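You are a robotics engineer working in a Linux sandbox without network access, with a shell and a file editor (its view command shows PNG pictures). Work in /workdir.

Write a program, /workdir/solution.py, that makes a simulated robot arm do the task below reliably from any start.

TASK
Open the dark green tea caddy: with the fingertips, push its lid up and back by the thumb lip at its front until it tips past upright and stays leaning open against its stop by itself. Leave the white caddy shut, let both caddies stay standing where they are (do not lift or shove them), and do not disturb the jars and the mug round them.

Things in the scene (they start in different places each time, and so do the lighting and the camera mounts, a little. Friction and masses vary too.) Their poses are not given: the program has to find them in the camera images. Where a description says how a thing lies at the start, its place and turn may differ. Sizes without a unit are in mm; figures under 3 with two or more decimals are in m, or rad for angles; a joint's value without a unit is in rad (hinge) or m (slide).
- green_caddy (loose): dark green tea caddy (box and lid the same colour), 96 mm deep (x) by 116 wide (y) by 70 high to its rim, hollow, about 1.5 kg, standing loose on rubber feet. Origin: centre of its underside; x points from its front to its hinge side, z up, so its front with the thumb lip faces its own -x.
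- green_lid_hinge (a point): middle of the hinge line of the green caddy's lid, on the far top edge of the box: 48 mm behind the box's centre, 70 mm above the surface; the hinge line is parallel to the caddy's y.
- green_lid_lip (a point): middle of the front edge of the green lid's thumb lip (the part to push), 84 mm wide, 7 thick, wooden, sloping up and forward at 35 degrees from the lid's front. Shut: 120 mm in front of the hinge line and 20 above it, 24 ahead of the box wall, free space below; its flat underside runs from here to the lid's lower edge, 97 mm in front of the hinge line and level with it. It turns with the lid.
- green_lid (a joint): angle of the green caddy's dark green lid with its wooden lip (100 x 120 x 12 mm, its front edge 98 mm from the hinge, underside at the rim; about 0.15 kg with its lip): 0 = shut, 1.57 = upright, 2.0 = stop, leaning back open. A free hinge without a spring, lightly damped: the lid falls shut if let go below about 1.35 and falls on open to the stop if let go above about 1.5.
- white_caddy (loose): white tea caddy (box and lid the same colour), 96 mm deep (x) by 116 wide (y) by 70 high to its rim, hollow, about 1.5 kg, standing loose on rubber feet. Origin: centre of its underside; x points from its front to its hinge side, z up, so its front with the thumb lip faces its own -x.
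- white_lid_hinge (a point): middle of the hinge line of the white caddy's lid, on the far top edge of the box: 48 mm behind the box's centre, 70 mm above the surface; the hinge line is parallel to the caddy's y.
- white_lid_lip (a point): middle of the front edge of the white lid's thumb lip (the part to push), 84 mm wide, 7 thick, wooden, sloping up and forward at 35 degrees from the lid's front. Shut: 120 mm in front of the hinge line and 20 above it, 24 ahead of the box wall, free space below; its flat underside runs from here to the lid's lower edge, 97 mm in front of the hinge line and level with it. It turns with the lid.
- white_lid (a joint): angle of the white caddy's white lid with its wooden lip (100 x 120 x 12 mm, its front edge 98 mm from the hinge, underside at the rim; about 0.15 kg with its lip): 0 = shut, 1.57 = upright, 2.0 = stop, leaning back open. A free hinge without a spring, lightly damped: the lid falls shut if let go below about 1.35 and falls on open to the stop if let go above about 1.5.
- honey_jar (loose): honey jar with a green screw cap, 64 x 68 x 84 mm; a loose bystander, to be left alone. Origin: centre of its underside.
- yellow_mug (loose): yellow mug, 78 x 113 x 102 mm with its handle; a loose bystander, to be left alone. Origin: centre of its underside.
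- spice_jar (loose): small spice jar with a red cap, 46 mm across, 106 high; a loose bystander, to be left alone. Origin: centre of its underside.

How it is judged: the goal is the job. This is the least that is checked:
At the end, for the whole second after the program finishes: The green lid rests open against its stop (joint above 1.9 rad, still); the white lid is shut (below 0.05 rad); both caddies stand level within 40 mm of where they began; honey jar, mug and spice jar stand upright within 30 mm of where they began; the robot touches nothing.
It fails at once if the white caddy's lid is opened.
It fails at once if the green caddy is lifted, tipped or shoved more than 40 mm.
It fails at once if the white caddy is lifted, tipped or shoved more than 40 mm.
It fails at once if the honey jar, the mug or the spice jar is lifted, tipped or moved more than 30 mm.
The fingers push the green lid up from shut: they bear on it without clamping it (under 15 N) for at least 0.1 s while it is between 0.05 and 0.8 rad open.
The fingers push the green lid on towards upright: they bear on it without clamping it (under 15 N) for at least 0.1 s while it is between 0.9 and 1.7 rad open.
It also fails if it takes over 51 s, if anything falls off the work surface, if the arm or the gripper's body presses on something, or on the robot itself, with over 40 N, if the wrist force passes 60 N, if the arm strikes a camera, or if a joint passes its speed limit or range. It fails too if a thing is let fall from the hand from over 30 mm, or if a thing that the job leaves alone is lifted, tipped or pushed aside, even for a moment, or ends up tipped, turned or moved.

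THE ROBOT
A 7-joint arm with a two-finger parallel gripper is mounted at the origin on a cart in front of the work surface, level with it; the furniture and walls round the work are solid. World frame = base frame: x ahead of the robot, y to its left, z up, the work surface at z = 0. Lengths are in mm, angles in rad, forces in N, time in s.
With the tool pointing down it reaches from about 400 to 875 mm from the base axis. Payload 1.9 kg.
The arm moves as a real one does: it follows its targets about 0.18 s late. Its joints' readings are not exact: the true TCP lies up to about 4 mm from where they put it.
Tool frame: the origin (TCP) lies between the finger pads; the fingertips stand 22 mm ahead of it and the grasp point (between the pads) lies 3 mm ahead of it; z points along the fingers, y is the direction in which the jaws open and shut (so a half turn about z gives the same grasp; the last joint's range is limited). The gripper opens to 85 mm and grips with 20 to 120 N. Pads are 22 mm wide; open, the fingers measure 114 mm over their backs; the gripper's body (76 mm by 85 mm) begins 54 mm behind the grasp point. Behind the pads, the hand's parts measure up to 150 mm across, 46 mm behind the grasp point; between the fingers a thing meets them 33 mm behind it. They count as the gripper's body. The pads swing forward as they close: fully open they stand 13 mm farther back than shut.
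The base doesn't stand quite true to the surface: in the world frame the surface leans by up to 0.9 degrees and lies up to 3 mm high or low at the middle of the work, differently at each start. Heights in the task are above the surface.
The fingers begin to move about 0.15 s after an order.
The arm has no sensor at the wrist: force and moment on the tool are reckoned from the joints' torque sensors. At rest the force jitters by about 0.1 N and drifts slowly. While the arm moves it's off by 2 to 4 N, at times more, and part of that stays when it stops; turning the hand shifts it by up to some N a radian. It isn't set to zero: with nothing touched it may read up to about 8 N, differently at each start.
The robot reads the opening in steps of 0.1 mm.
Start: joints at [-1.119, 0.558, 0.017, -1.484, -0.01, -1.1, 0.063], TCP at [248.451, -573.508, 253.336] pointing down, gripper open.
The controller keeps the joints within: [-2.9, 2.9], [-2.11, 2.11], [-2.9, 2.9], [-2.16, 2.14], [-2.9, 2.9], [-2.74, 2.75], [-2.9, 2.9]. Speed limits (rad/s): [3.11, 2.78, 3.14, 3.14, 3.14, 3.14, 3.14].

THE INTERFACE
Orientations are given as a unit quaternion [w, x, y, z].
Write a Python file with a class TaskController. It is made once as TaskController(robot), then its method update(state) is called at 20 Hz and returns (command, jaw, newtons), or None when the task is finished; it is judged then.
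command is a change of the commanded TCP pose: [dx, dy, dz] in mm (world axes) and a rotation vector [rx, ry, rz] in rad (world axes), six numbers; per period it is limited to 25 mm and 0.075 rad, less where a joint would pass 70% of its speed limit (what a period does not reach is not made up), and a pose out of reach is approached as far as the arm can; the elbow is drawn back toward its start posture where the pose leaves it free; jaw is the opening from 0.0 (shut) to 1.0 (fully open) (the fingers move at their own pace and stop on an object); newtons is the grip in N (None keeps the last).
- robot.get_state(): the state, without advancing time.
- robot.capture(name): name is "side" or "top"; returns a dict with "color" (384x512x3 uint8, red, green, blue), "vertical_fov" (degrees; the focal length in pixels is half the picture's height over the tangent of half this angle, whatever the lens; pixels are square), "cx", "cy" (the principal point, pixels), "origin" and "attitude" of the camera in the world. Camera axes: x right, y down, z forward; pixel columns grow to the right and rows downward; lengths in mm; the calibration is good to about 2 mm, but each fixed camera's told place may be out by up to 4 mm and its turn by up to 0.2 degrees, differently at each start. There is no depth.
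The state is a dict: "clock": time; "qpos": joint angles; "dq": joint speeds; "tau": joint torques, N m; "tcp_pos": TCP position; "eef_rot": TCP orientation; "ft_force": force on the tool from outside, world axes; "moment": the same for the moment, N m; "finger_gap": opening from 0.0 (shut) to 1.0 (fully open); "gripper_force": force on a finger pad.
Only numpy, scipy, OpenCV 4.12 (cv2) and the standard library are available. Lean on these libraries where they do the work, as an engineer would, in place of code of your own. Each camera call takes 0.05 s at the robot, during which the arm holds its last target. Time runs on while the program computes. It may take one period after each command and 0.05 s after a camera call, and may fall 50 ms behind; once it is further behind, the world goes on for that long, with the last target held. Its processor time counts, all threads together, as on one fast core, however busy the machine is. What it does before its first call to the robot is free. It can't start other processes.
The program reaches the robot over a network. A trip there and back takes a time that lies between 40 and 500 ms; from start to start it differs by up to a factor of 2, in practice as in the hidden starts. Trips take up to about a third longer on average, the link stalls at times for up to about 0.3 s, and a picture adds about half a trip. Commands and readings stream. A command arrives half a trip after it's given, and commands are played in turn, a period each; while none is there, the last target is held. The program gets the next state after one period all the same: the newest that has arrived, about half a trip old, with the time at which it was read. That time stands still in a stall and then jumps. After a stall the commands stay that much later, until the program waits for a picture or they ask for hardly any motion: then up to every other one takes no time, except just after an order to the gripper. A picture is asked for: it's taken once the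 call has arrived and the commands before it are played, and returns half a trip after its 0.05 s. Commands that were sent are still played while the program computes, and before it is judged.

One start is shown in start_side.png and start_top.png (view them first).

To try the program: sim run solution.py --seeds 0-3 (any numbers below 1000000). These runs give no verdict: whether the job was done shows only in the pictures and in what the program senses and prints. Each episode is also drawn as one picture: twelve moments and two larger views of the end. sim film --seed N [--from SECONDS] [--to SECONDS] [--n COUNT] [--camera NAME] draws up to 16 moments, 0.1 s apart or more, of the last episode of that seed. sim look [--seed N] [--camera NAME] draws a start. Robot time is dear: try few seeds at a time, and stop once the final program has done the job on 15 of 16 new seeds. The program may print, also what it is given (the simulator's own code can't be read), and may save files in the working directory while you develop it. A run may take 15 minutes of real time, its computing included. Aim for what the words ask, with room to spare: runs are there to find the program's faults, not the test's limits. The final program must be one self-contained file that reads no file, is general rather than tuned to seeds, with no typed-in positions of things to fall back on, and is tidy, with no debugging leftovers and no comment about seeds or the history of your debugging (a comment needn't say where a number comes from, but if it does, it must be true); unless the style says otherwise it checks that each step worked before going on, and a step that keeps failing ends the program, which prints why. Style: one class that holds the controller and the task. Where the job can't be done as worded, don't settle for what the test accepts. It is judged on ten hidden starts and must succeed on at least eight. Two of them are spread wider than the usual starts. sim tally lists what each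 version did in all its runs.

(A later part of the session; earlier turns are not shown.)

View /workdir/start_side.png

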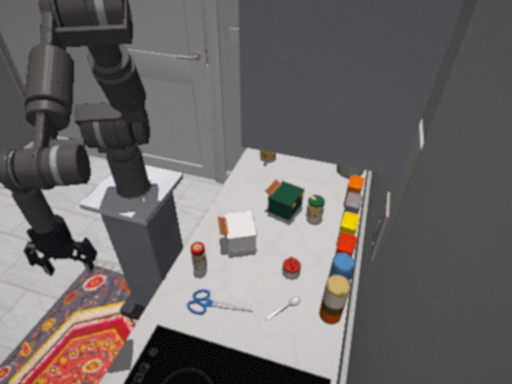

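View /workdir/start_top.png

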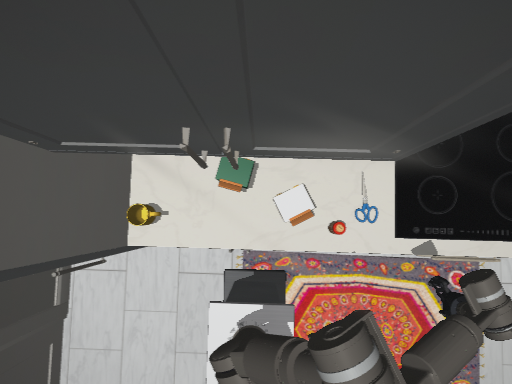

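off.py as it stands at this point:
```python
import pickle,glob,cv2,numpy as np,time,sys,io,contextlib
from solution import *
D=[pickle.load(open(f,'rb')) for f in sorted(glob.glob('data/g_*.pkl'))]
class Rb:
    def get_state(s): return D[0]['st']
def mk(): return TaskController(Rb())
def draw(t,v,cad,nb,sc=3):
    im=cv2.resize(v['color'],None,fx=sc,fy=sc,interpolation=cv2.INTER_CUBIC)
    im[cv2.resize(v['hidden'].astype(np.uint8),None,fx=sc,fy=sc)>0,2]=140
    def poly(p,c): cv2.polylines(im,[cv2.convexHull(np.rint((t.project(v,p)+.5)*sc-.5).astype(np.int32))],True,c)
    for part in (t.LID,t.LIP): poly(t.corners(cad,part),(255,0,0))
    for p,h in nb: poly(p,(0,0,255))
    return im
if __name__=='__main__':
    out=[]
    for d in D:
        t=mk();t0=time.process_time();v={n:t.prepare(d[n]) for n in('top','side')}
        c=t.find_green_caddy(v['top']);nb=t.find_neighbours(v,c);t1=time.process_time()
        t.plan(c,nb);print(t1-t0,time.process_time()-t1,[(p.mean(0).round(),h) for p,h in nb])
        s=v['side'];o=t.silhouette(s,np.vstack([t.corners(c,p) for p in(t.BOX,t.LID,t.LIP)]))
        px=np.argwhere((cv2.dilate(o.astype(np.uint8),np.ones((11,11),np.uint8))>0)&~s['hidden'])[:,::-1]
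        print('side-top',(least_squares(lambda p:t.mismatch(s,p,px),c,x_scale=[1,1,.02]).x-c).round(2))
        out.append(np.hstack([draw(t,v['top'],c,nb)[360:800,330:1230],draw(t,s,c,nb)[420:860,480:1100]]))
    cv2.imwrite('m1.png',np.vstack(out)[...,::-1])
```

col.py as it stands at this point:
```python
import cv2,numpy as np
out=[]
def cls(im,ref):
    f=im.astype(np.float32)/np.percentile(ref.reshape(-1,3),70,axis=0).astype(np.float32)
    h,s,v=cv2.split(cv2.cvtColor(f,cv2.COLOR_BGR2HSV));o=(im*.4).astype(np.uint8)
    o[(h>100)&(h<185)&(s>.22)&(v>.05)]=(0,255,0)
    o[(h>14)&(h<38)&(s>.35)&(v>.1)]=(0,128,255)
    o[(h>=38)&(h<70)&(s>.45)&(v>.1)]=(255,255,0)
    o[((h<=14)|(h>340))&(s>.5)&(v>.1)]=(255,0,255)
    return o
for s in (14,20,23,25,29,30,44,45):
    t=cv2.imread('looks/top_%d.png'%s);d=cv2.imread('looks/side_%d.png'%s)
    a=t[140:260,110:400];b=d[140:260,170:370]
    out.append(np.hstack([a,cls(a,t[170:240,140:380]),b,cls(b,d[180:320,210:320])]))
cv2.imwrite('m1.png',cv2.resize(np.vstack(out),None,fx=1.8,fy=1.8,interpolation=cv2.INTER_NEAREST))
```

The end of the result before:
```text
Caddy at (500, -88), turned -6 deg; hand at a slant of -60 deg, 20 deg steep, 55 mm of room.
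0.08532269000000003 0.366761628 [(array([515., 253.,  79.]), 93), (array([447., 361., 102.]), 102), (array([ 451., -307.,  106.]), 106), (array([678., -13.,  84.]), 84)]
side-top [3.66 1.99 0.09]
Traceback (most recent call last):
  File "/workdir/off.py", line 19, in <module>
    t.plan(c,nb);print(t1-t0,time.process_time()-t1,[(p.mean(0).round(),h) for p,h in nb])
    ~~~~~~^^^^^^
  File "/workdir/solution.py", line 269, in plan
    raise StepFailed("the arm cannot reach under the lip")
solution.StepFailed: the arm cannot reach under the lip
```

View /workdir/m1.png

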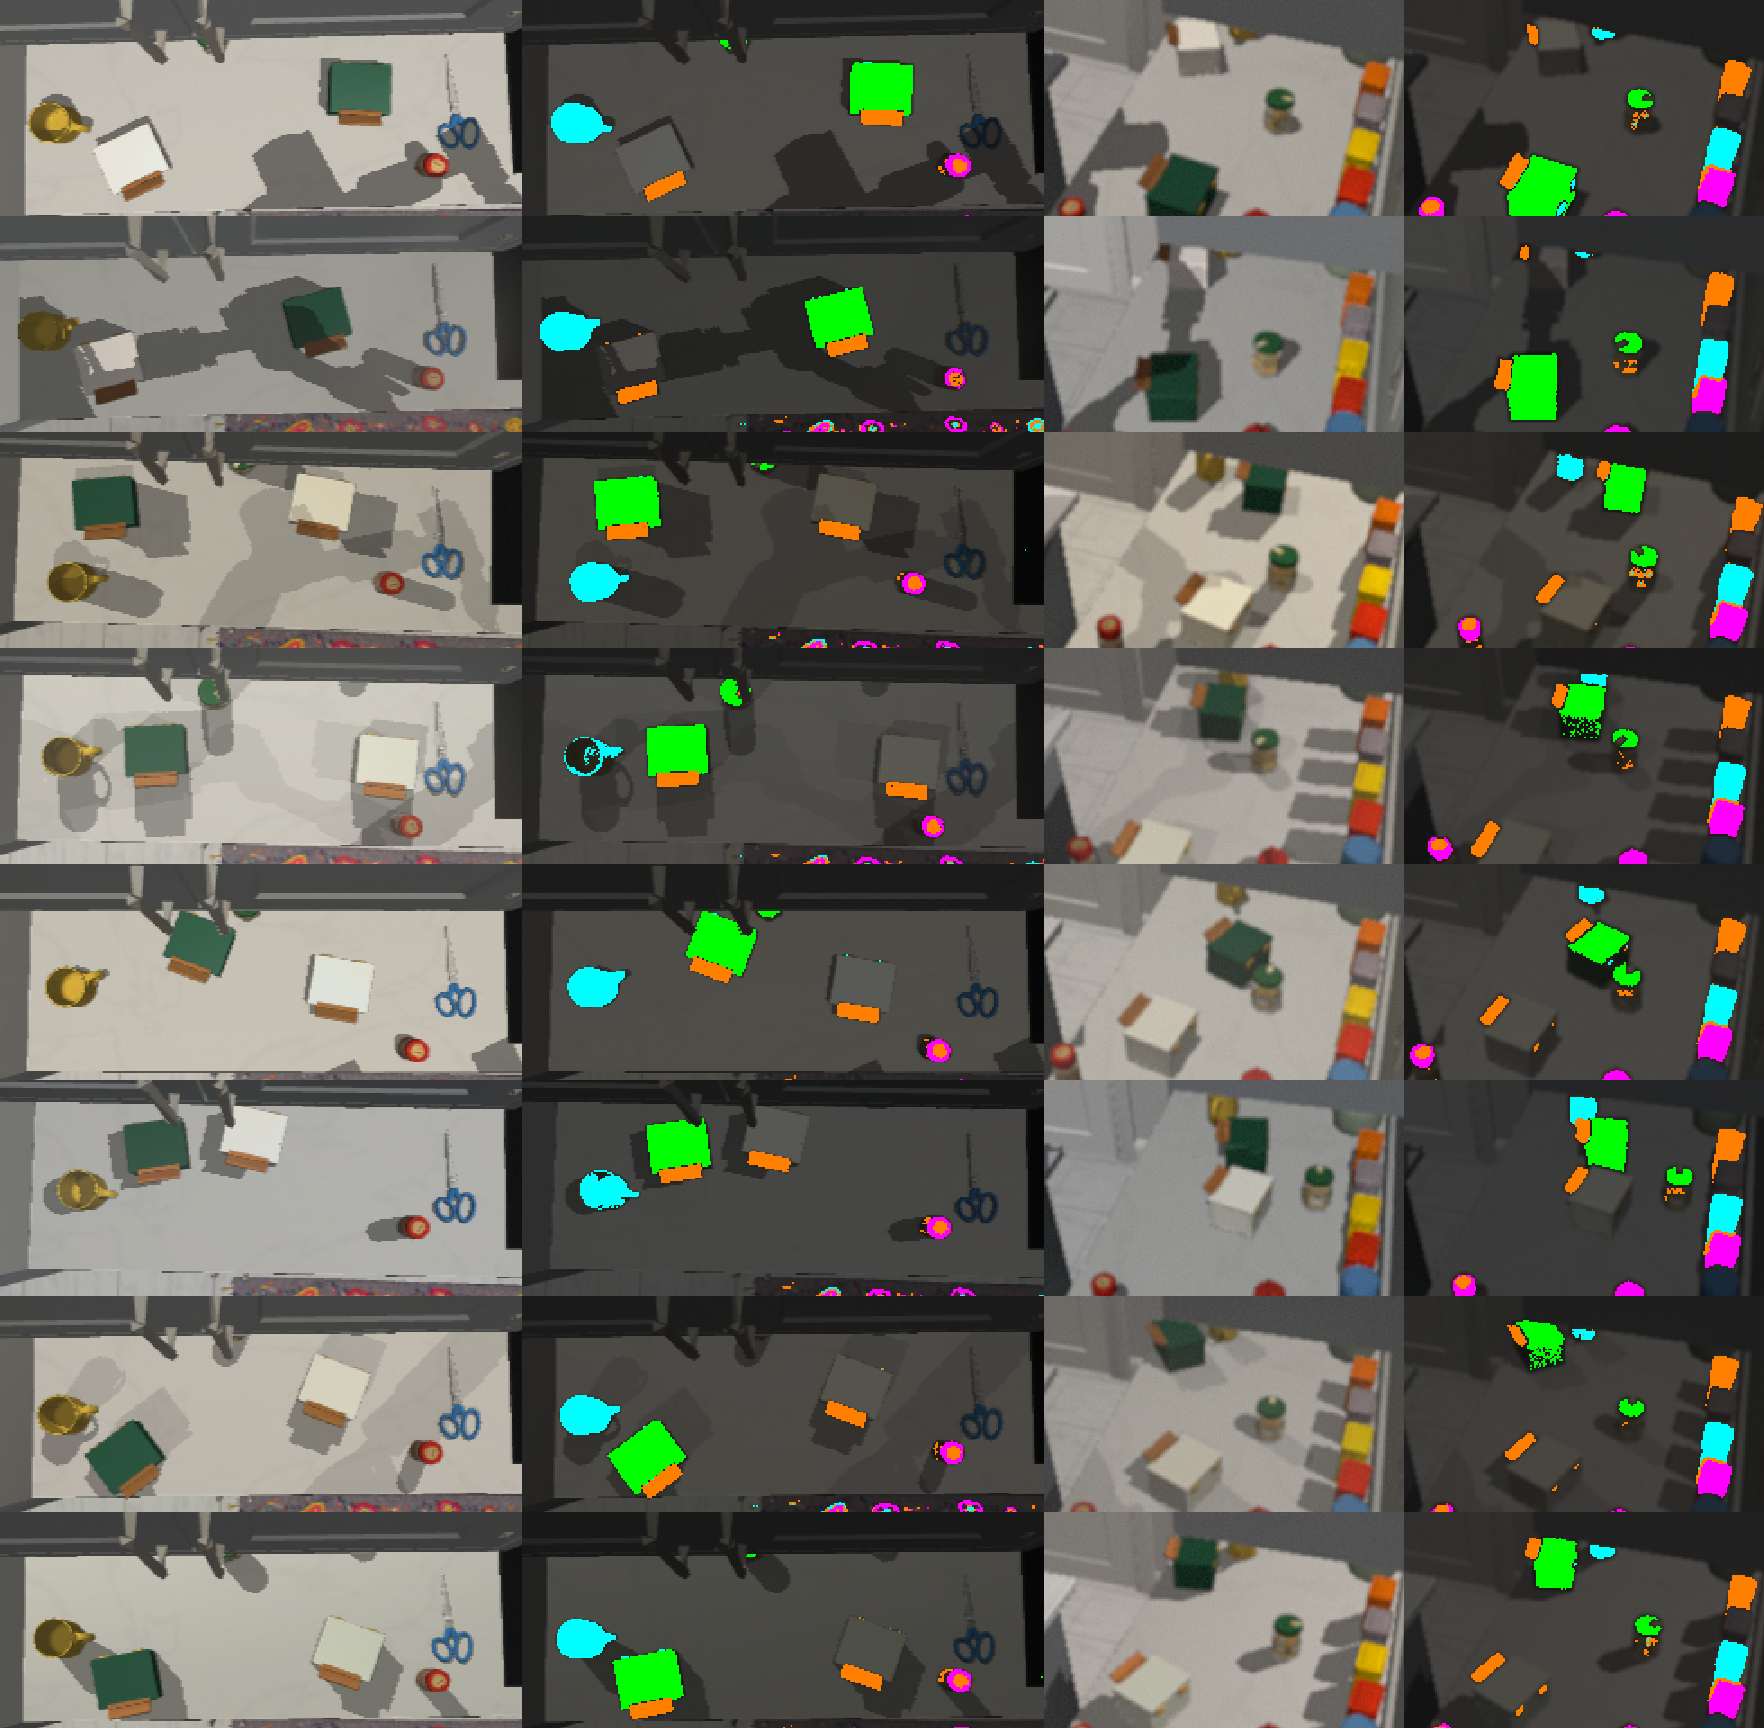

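```bash
cd /workdir; cat > lay.py <<'E'
from off import *
t=mk();ref=D[0]['top']
def sciss(im):
    h,s,v=cv2.split(cv2.cvtColor(im.astype(np.float32)/255,cv2.COLOR_RGB2HSV));m=(h>195)&(h<225)&(s>.35)&(v>.2);m[:170]=0;m[243:]=0;m[:,:330]=0;m[:,395:]=0
    return np.argwhere(m).mean(0)[::-1]
s0=sciss(ref['color']);L=[];ims=[]
for s in range(10,110):
    im=cv2.imread('looks/top_%d.png'%s)[...,::-1].copy();c=dict(ref,color=im);d=sciss(im)-s0;c['cx']+=d[0];c['cy']+=d[1]
    v={'top':t.prepare(c),'side':t.prepare(D[0]['side'])};v['side']['green'][:]=0
    try:
        cad=t.find_green_caddy(v['top']);nb=t.find_neighbours(v,cad)
    except StepFailed as e: print(s,e);continue
    if len(nb)!=3: print(s,[(p.mean(0).round(),h) for p,h in nb])
    L.append((s,cad,nb));i=draw(t,v['top'],cad,nb,2)[270:530,220:780].copy();cv2.putText(i,str(s),(2,14),0,.6,(255,255,0));ims.append(i)
pickle.dump(L,open('data/lay.pkl','wb'))
C=np.array([l[1] for l in L]);print(C.min(0),C.max(0),np.percentile(np.hypot(C[:,0],C[:,1]),[0,5,50,95,100]))
ims=[ims[i] for i in (1,4,10,13,15,16,19,20,23,34,35,40,45,50,55,60,70,80)]
cv2.imwrite('m1.png',np.vstack([np.hstack(ims[i*3:i*3+3]) for i in range(6)])[...,::-1])
E
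OMP_NUM_THREADS=1 python lay.py
cat > diag.py <<'E'
from off import *
def diag(t,caddy,nb):
    options = np.array(list(product(np.radians(np.arange(-90, 91, 10)), np.radians([20, 34, 48]), (1, -1))))
    routes = [t.route(caddy, *o) for o in options]
    P = np.array([np.vstack([leg[0] for leg in r.values()])[::3] for r in routes]);Rr = np.array([np.vstack([leg[1].as_matrix() for leg in r.values()])[::3] for r in routes])
    J,err=t.play(P,Rr,.15);room=t.room(J,nb)
    for o,j,e,r in zip(options,J,err,room):
        if j[:,3].min()>-2.25: print(np.degrees(o[:2]).round(),o[2],'err %.1f sp %.1f q4 %.2f@%d q7 %.2f q6 %.2f room %.0f'%(e,abs(np.diff(j,axis=0)).max()/.15,j[:,3].min(),j[:,3].argmin(),abs(j[:,6]).max(),abs(j[:,5]).min(),r),j[45].round(2))
if __name__=='__main__':
    t=mk();v={n:t.prepare(D[1][n]) for n in('top','side')};c=t.find_green_caddy(v['top']);print(c);diag(t,c,t.find_neighbours(v,c))
E
python diag.py
```

View /workdir/m1.png

```text
12 [(array([584., 264.,  79.]), 93), (array([475., 390., 102.]), 102), (array([ 423., -301.,  106.]), 106), (array([ 335., -103.,  106.]), 106)]
21 [(array([ 582., -161.,   79.]), 93), (array([501., 366., 102.]), 102), (array([ 396., -345.,  106.]), 106), (array([ 339., -105.,  106.]), 106)]
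22 [(array([522., 152.,  79.]), 93), (array([489., 373., 102.]), 102), (array([ 406., -333.,  106.]), 106), (array([ 338., -103.,  106.]), 106)]
37 [(array([482.,  87.,  79.]), 93), (array([504., 341., 102.]), 102), (array([ 406., -354.,  106.]), 106), (array([336., -96., 106.]), 106)]
50 [(array([484., -41.,  79.]), 93), (array([491., 364., 102.]), 102), (array([ 429., -354.,  106.]), 106), (array([337., -99., 106.]), 106)]
58 [(array([467., 140.,  79.]), 93), (array([513., 332., 102.]), 102), (array([ 407., -367.,  106.]), 106), (array([ 335., -105.,  106.]), 106)]
67 [(array([476., 173.,  79.]), 93), (array([528., 361., 102.]), 102), (array([ 336., -107.,  102.]), 102), (array([ 408., -326.,  106.]), 106), (array([ 336., -107.,  106.]), 106)]
68 [(array([ 460., -117.,   79.]), 93), (array([570., 374., 102.]), 102), (array([ 434., -310.,  106.]), 106), (array([ 337., -104.,  106.]), 106)]
The white caddy is not in sight.
The spice jar is not in sight.
71 [(array([539., 406., 102.]), 102)]
78 [(array([586., 172.,  79.]), 93), (array([527., 389., 102.]), 102), (array([ 430., -304.,  106.]), 106), (array([ 336., -101.,  106.]), 106)]
79 the green patch does not have a caddy's shape
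84 [(array([ 589., -141.,   79.]), 93), (array([535., 367., 102.]), 102), (array([ 458., -320.,  106.]), 106), (array([336., -93., 106.]), 106)]
87 [(array([469., 115.,  79.]), 93), (array([427., 384., 102.]), 102), (array([ 454., -324.,  106.]), 106), (array([ 335., -106.,  106.]), 106)]
90 [(array([ 398., -262.,   79.]), 93), (array([506., 399., 102.]), 102), (array([ 391., -398.,  106.]), 106), (array([ 337., -102.,  106.]), 106)]
[ 410.99666084 -305.96169206   -0.60120815] [6.48046003e+02 3.51967900e+02 6.31249734e-01] [480.49337027 502.128567   563.65625646 653.68630919 685.10753471]
[ 5.61858723e+02  2.43263979e+02 -3.82240820e-02]
[-90.  20.] 1.0 err 5.5 sp 1.2 q4 -2.06@23 q7 2.11 q6 0.82 room -14 [-0.57  1.05  0.54 -1.96  1.07 -0.86 -2.09]
[-90.  20.] -1.0 err 5.0 sp 0.8 q4 -1.98@97 q7 1.48 q6 0.95 room -14 [-0.48  1.03  0.41 -1.93  1.15 -0.95  0.99]
[-90.  34.] 1.0 err 5.4 sp 1.0 q4 -2.06@23 q7 1.92 q6 0.71 room 17 [-0.44  0.89  0.48 -2.    1.06 -0.71 -1.91]
[-90.  34.] -1.0 err 4.9 sp 0.8 q4 -1.98@97 q7 1.72 q6 0.80 room 17 [-0.35  0.89  0.34 -1.97  1.14 -0.8   1.18]
[-90.  48.] 1.0 err 5.5 sp 0.8 q4 -2.04@23 q7 1.56 q6 0.55 room -16 [-0.29  0.77  0.43 -2.02  0.94 -0.55 -1.54]
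[-90.  48.] -1.0 err 5.1 sp 1.1 q4 -1.98@43 q7 2.05 q6 0.63 room -16 [-0.19  0.77  0.29 -1.98  1.03 -0.63  1.51]
[-80.  20.] 1.0 err 5.5 sp 1.3 q4 -2.20@23 q7 2.38 q6 0.66 room 4 [-0.56  1.04  0.45 -2.07  1.37 -0.85 -2.37]
[-80.  20.] -1.0 err 5.1 sp 0.9 q4 -2.11@25 q7 1.32 q6 0.87 room 4 [-0.47  1.03  0.33 -2.05  1.42 -0.95  0.75]
[-80.  34.] 1.0 err 5.4 sp 1.1 q4 -2.18@23 q7 2.19 q6 0.64 room 28 [-0.41  0.88  0.38 -2.09  1.39 -0.7  -2.18]
[-80.  34.] -1.0 err 5.1 sp 0.8 q4 -2.10@25 q7 1.61 q6 0.80 room 28 [-0.31  0.88  0.24 -2.06  1.43 -0.8   0.94]
[-80.  48.] 1.0 err 5.6 sp 0.8 q4 -2.14@23 q7 1.80 q6 0.46 room -16 [-0.29  0.76  0.41 -2.09  1.23 -0.47 -1.78]
[-80.  48.] -1.0 err 5.4 sp 1.0 q4 -2.08@34 q7 2.01 q6 0.58 room -16 [-0.16  0.76  0.22 -2.06  1.31 -0.58  1.3 ]
[-70.  34.] -1.0 err 5.5 sp 0.9 q4 -2.22@24 q7 1.46 q6 0.71 room 45 [-0.21  0.89  0.09 -2.15  1.73 -0.89  0.71]
[-70.  48.] 1.0 err 5.9 sp 0.9 q4 -2.24@23 q7 2.15 q6 0.42 room -16 [-0.13  0.75  0.16 -2.13  1.62 -0.57 -2.09]
[-70.  48.] -1.0 err 5.9 sp 1.0 q4 -2.17@34 q7 1.95 q6 0.60 room -16 [-0.05  0.76  0.05 -2.11  1.63 -0.64  1.06]
[10. 20.] 1.0 err 14.0 sp 1.9 q4 -2.23@23 q7 1.82 q6 0.03 room -17 [ 1.76  1.81 -1.02 -2.08  0.38  0.25  1.5 ]
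[10. 34.] 1.0 err 8.6 sp 1.8 q4 -2.23@23 q7 1.79 q6 0.01 room 33 [ 1.6   1.46 -0.9  -2.12  0.3   0.3   1.26]
[10. 48.] 1.0 err 7.4 sp 1.7 q4 -2.19@24 q7 1.74 q6 0.00 room 30 [ 1.41  1.17 -0.76 -2.11  0.1   0.22  1.14]
[20. 20.] 1.0 err 8.6 sp 1.9 q4 -2.16@24 q7 2.49 q6 0.00 room -6 [ 1.77  1.78 -1.06 -2.02 -0.21  0.01  2.02]
[20. 34.] 1.0 err 7.6 sp 1.8 q4 -2.16@24 q7 2.33 q6 0.00 room 14 [ 1.64  1.51 -0.96 -2.05 -0.2   0.07  1.78]
[20. 48.] 1.0 err 7.3 sp 1.7 q4 -2.14@32 q7 2.05 q6 0.00 room 14 [ 1.45  1.21 -0.81 -2.06 -0.3   0.05  1.61]
[30. 20.] 1.0 err 6.1 sp 1.6 q4 -2.09@97 q7 2.79 q6 0.71 room -17 [ 1.43  1.24 -0.54 -2.02 -1.32 -0.71  2.78]
[30. 20.] -1.0 err 6.2 sp 1.5 q4 -2.16@23 q7 0.67 q6 0.76 room -17 [ 1.23  1.12 -0.27 -2.06 -1.47 -0.97 -0.3 ]
[30. 34.] 1.0 err 6.6 sp 1.6 q4 -2.06@59 q7 2.63 q6 0.40 room -5 [ 1.43  1.17 -0.65 -2.04 -1.25 -0.4   2.62]
[30. 34.] -1.0 err 6.4 sp 1.4 q4 -2.18@23 q7 0.94 q6 0.71 room -4 [ 1.09  0.96 -0.19 -2.12 -1.53 -0.82 -0.39]
[30. 48.] 1.0 err 7.2 sp 1.6 q4 -2.06@33 q7 2.19 q6 0.19 room -0 [ 1.38  1.11 -0.69 -2.01 -0.74 -0.2   2.01]
[30. 48.] -1.0 err 6.7 sp 1.3 q4 -2.17@23 q7 1.42 q6 0.59 room -2 [ 0.97  0.84 -0.16 -2.13 -1.49 -0.6  -0.58]
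[40. 20.] 1.0 err 6.4 sp 1.6 q4 -1.88@25 q7 2.43 q6 0.85 room -50 [ 1.39  1.24 -0.49 -1.86 -0.99 -0.85  2.43]
[40. 20.] -1.0 err 6.1 sp 1.4 q4 -1.99@22 q7 1.00 q6 0.87 room -50 [ 1.27  1.16 -0.31 -1.89 -1.15 -1.   -0.61]
[40. 34.] 1.0 err 6.9 sp 1.6 q4 -1.91@32 q7 2.30 q6 0.64 room -50 [ 1.34  1.12 -0.5  -1.9  -0.92 -0.65  2.29]
[40. 34.] -1.0 err 6.5 sp 1.4 q4 -2.02@23 q7 1.24 q6 0.78 room -50 [ 1.18  1.01 -0.26 -1.95 -1.15 -0.82 -0.69]
[40. 48.] 1.0 err 7.3 sp 1.5 q4 -1.93@34 q7 2.07 q6 0.47 room -31 [ 1.25  1.01 -0.48 -1.92 -0.75 -0.48  2.  ]
[40. 48.] -1.0 err 6.9 sp 1.3 q4 -2.03@23 q7 1.57 q6 0.59 room -30 [ 1.07  0.9  -0.24 -1.99 -1.07 -0.63 -0.89]
[50. 20.] 1.0 err 6.6 sp 1.5 q4 -1.72@59 q7 2.24 q6 1.03 room -55 [ 1.31  1.24 -0.41 -1.71 -0.82 -1.04  2.24]
[50. 20.] -1.0 err 6.1 sp 1.4 q4 -1.84@20 q7 1.20 q6 1.01 room -55 [ 1.23  1.18 -0.29 -1.74 -0.93 -1.12 -0.82]
[50. 34.] 1.0 err 7.0 sp 1.5 q4 -1.78@59 q7 2.14 q6 0.85 room -52 [ 1.26  1.11 -0.4  -1.78 -0.76 -0.85  2.13]
[50. 34.] -1.0 err 6.5 sp 1.3 q4 -1.88@21 q7 1.37 q6 0.91 room -52 [ 1.15  1.04 -0.24 -1.81 -0.91 -0.94 -0.9 ]
[50. 48.] 1.0 err 7.4 sp 1.4 q4 -1.82@45 q7 1.97 q6 0.68 room -52 [ 1.17  0.99 -0.37 -1.82 -0.66 -0.68  1.93]
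[50. 48.] -1.0 err 6.9 sp 1.3 q4 -1.91@22 q7 1.60 q6 0.74 room -52 [ 1.05  0.93 -0.2  -1.87 -0.85 -0.76 -1.07]
[60. 20.] 1.0 err 6.8 sp 1.5 q4 -1.59@15 q7 2.11 q6 1.10 room -55 [ 1.23  1.25 -0.35 -1.56 -0.7  -1.22  2.11]
[60. 20.] -1.0 err 6.2 sp 1.3 q4 -1.70@17 q7 1.33 q6 1.10 room -55 [ 1.17  1.21 -0.26 -1.58 -0.78 -1.27 -0.97]
[60. 34.] 1.0 err 7.2 sp 1.4 q4 -1.65@59 q7 2.04 q6 1.03 room -55 [ 1.18  1.11 -0.32 -1.65 -0.65 -1.03  2.03]
[60. 34.] -1.0 err 6.7 sp 1.3 q4 -1.74@19 q7 1.44 q6 1.07 room -55 [ 1.1   1.07 -0.21 -1.68 -0.75 -1.09 -1.03]
[60. 48.] 1.0 err 7.5 sp 1.4 q4 -1.72@46 q7 1.91 q6 0.85 room -52 [ 1.09  0.99 -0.29 -1.72 -0.57 -0.85  1.87]
[60. 48.] -1.0 err 7.0 sp 1.2 q4 -1.79@21 q7 1.62 q6 0.89 room -52 [ 1.01  0.95 -0.16 -1.76 -0.7  -0.9  -1.17]
[70. 20.] 1.0 err 7.1 sp 1.4 q4 -1.51@11 q7 2.04 q6 1.10 room -62 [ 1.14  1.27 -0.29 -1.41 -0.62 -1.4   2.04]
[70. 20.] -1.0 err 6.4 sp 1.3 q4 -1.59@14 q7 1.40 q6 1.10 room -62 [ 1.1   1.24 -0.22 -1.43 -0.68 -1.43 -1.06]
[70. 34.] 1.0 err 7.4 sp 1.4 q4 -1.53@59 q7 1.98 q6 1.10 room -55 [ 1.1   1.13 -0.26 -1.52 -0.57 -1.2   1.97]
[70. 34.] -1.0 err 6.9 sp 1.2 q4 -1.62@16 q7 1.48 q6 1.10 room -55 [ 1.04  1.1  -0.17 -1.54 -0.64 -1.24 -1.11]
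[70. 48.] 1.0 err 7.6 sp 1.3 q4 -1.62@46 q7 1.86 q6 1.00 room -55 [ 1.02  1.01 -0.23 -1.62 -0.5  -1.01  1.83]
[70. 48.] -1.0 err 7.2 sp 1.2 q4 -1.67@19 q7 1.63 q6 1.03 room -52 [ 0.96  0.98 -0.12 -1.65 -0.6  -1.04 -1.23]
[80. 20.] 1.0 err 7.4 sp 1.4 q4 -1.49@6 q7 2.00 q6 1.10 room -74 [ 1.05  1.3  -0.23 -1.27 -0.55 -1.57  2.  ]
[80. 20.] -1.0 err 6.7 sp 1.2 q4 -1.52@11 q7 1.45 q6 1.10 room -83 [ 1.02  1.28 -0.17 -1.29 -0.6  -1.59 -1.1 ]
[80. 34.] 1.0 err 7.6 sp 1.3 q4 -1.49@5 q7 1.95 q6 1.10 room -61 [ 1.01  1.16 -0.2  -1.39 -0.5  -1.36  1.95]
[80. 34.] -1.0 err 7.1 sp 1.2 q4 -1.53@13 q7 1.50 q6 1.10 room -57 [ 0.97  1.13 -0.13 -1.41 -0.56 -1.38 -1.15]
[80. 48.] 1.0 err 7.8 sp 1.3 q4 -1.52@46 q7 1.84 q6 1.10 room -55 [ 0.95  1.03 -0.17 -1.52 -0.44 -1.14  1.82]
[80. 48.] -1.0 err 7.3 sp 1.1 q4 -1.58@16 q7 1.62 q6 1.10 room -53 [ 0.9   1.   -0.08 -1.54 -0.51 -1.16 -1.26]
[90. 20.] 1.0 err 7.6 sp 1.3 q4 -1.48@0 q7 2.00 q6 1.10 room -90 [ 0.97  1.33 -0.18 -1.13 -0.5  -1.73  2.  ]
[90. 20.] -1.0 err 6.9 sp 1.1 q4 -1.49@7 q7 1.47 q6 1.10 room -80 [ 0.94  1.31 -0.12 -1.14 -0.54 -1.74 -1.11]
[90. 34.] 1.0 err 7.8 sp 1.3 q4 -1.48@0 q7 1.96 q6 1.10 room -65 [ 0.93  1.18 -0.15 -1.27 -0.44 -1.51  1.95]
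[90. 34.] -1.0 err 7.2 sp 1.1 q4 -1.49@8 q7 1.49 q6 1.10 room -55 [ 0.9   1.17 -0.08 -1.29 -0.49 -1.52 -1.15]
[90. 48.] 1.0 err 7.9 sp 1.2 q4 -1.48@0 q7 1.84 q6 1.10 room -55 [ 0.88  1.05 -0.12 -1.43 -0.38 -1.27  1.82]
[90. 48.] -1.0 err 7.4 sp 1.1 q4 -1.51@12 q7 1.59 q6 1.10 room -55 [ 0.84  1.03 -0.05 -1.45 -0.44 -1.28 -1.27]
```

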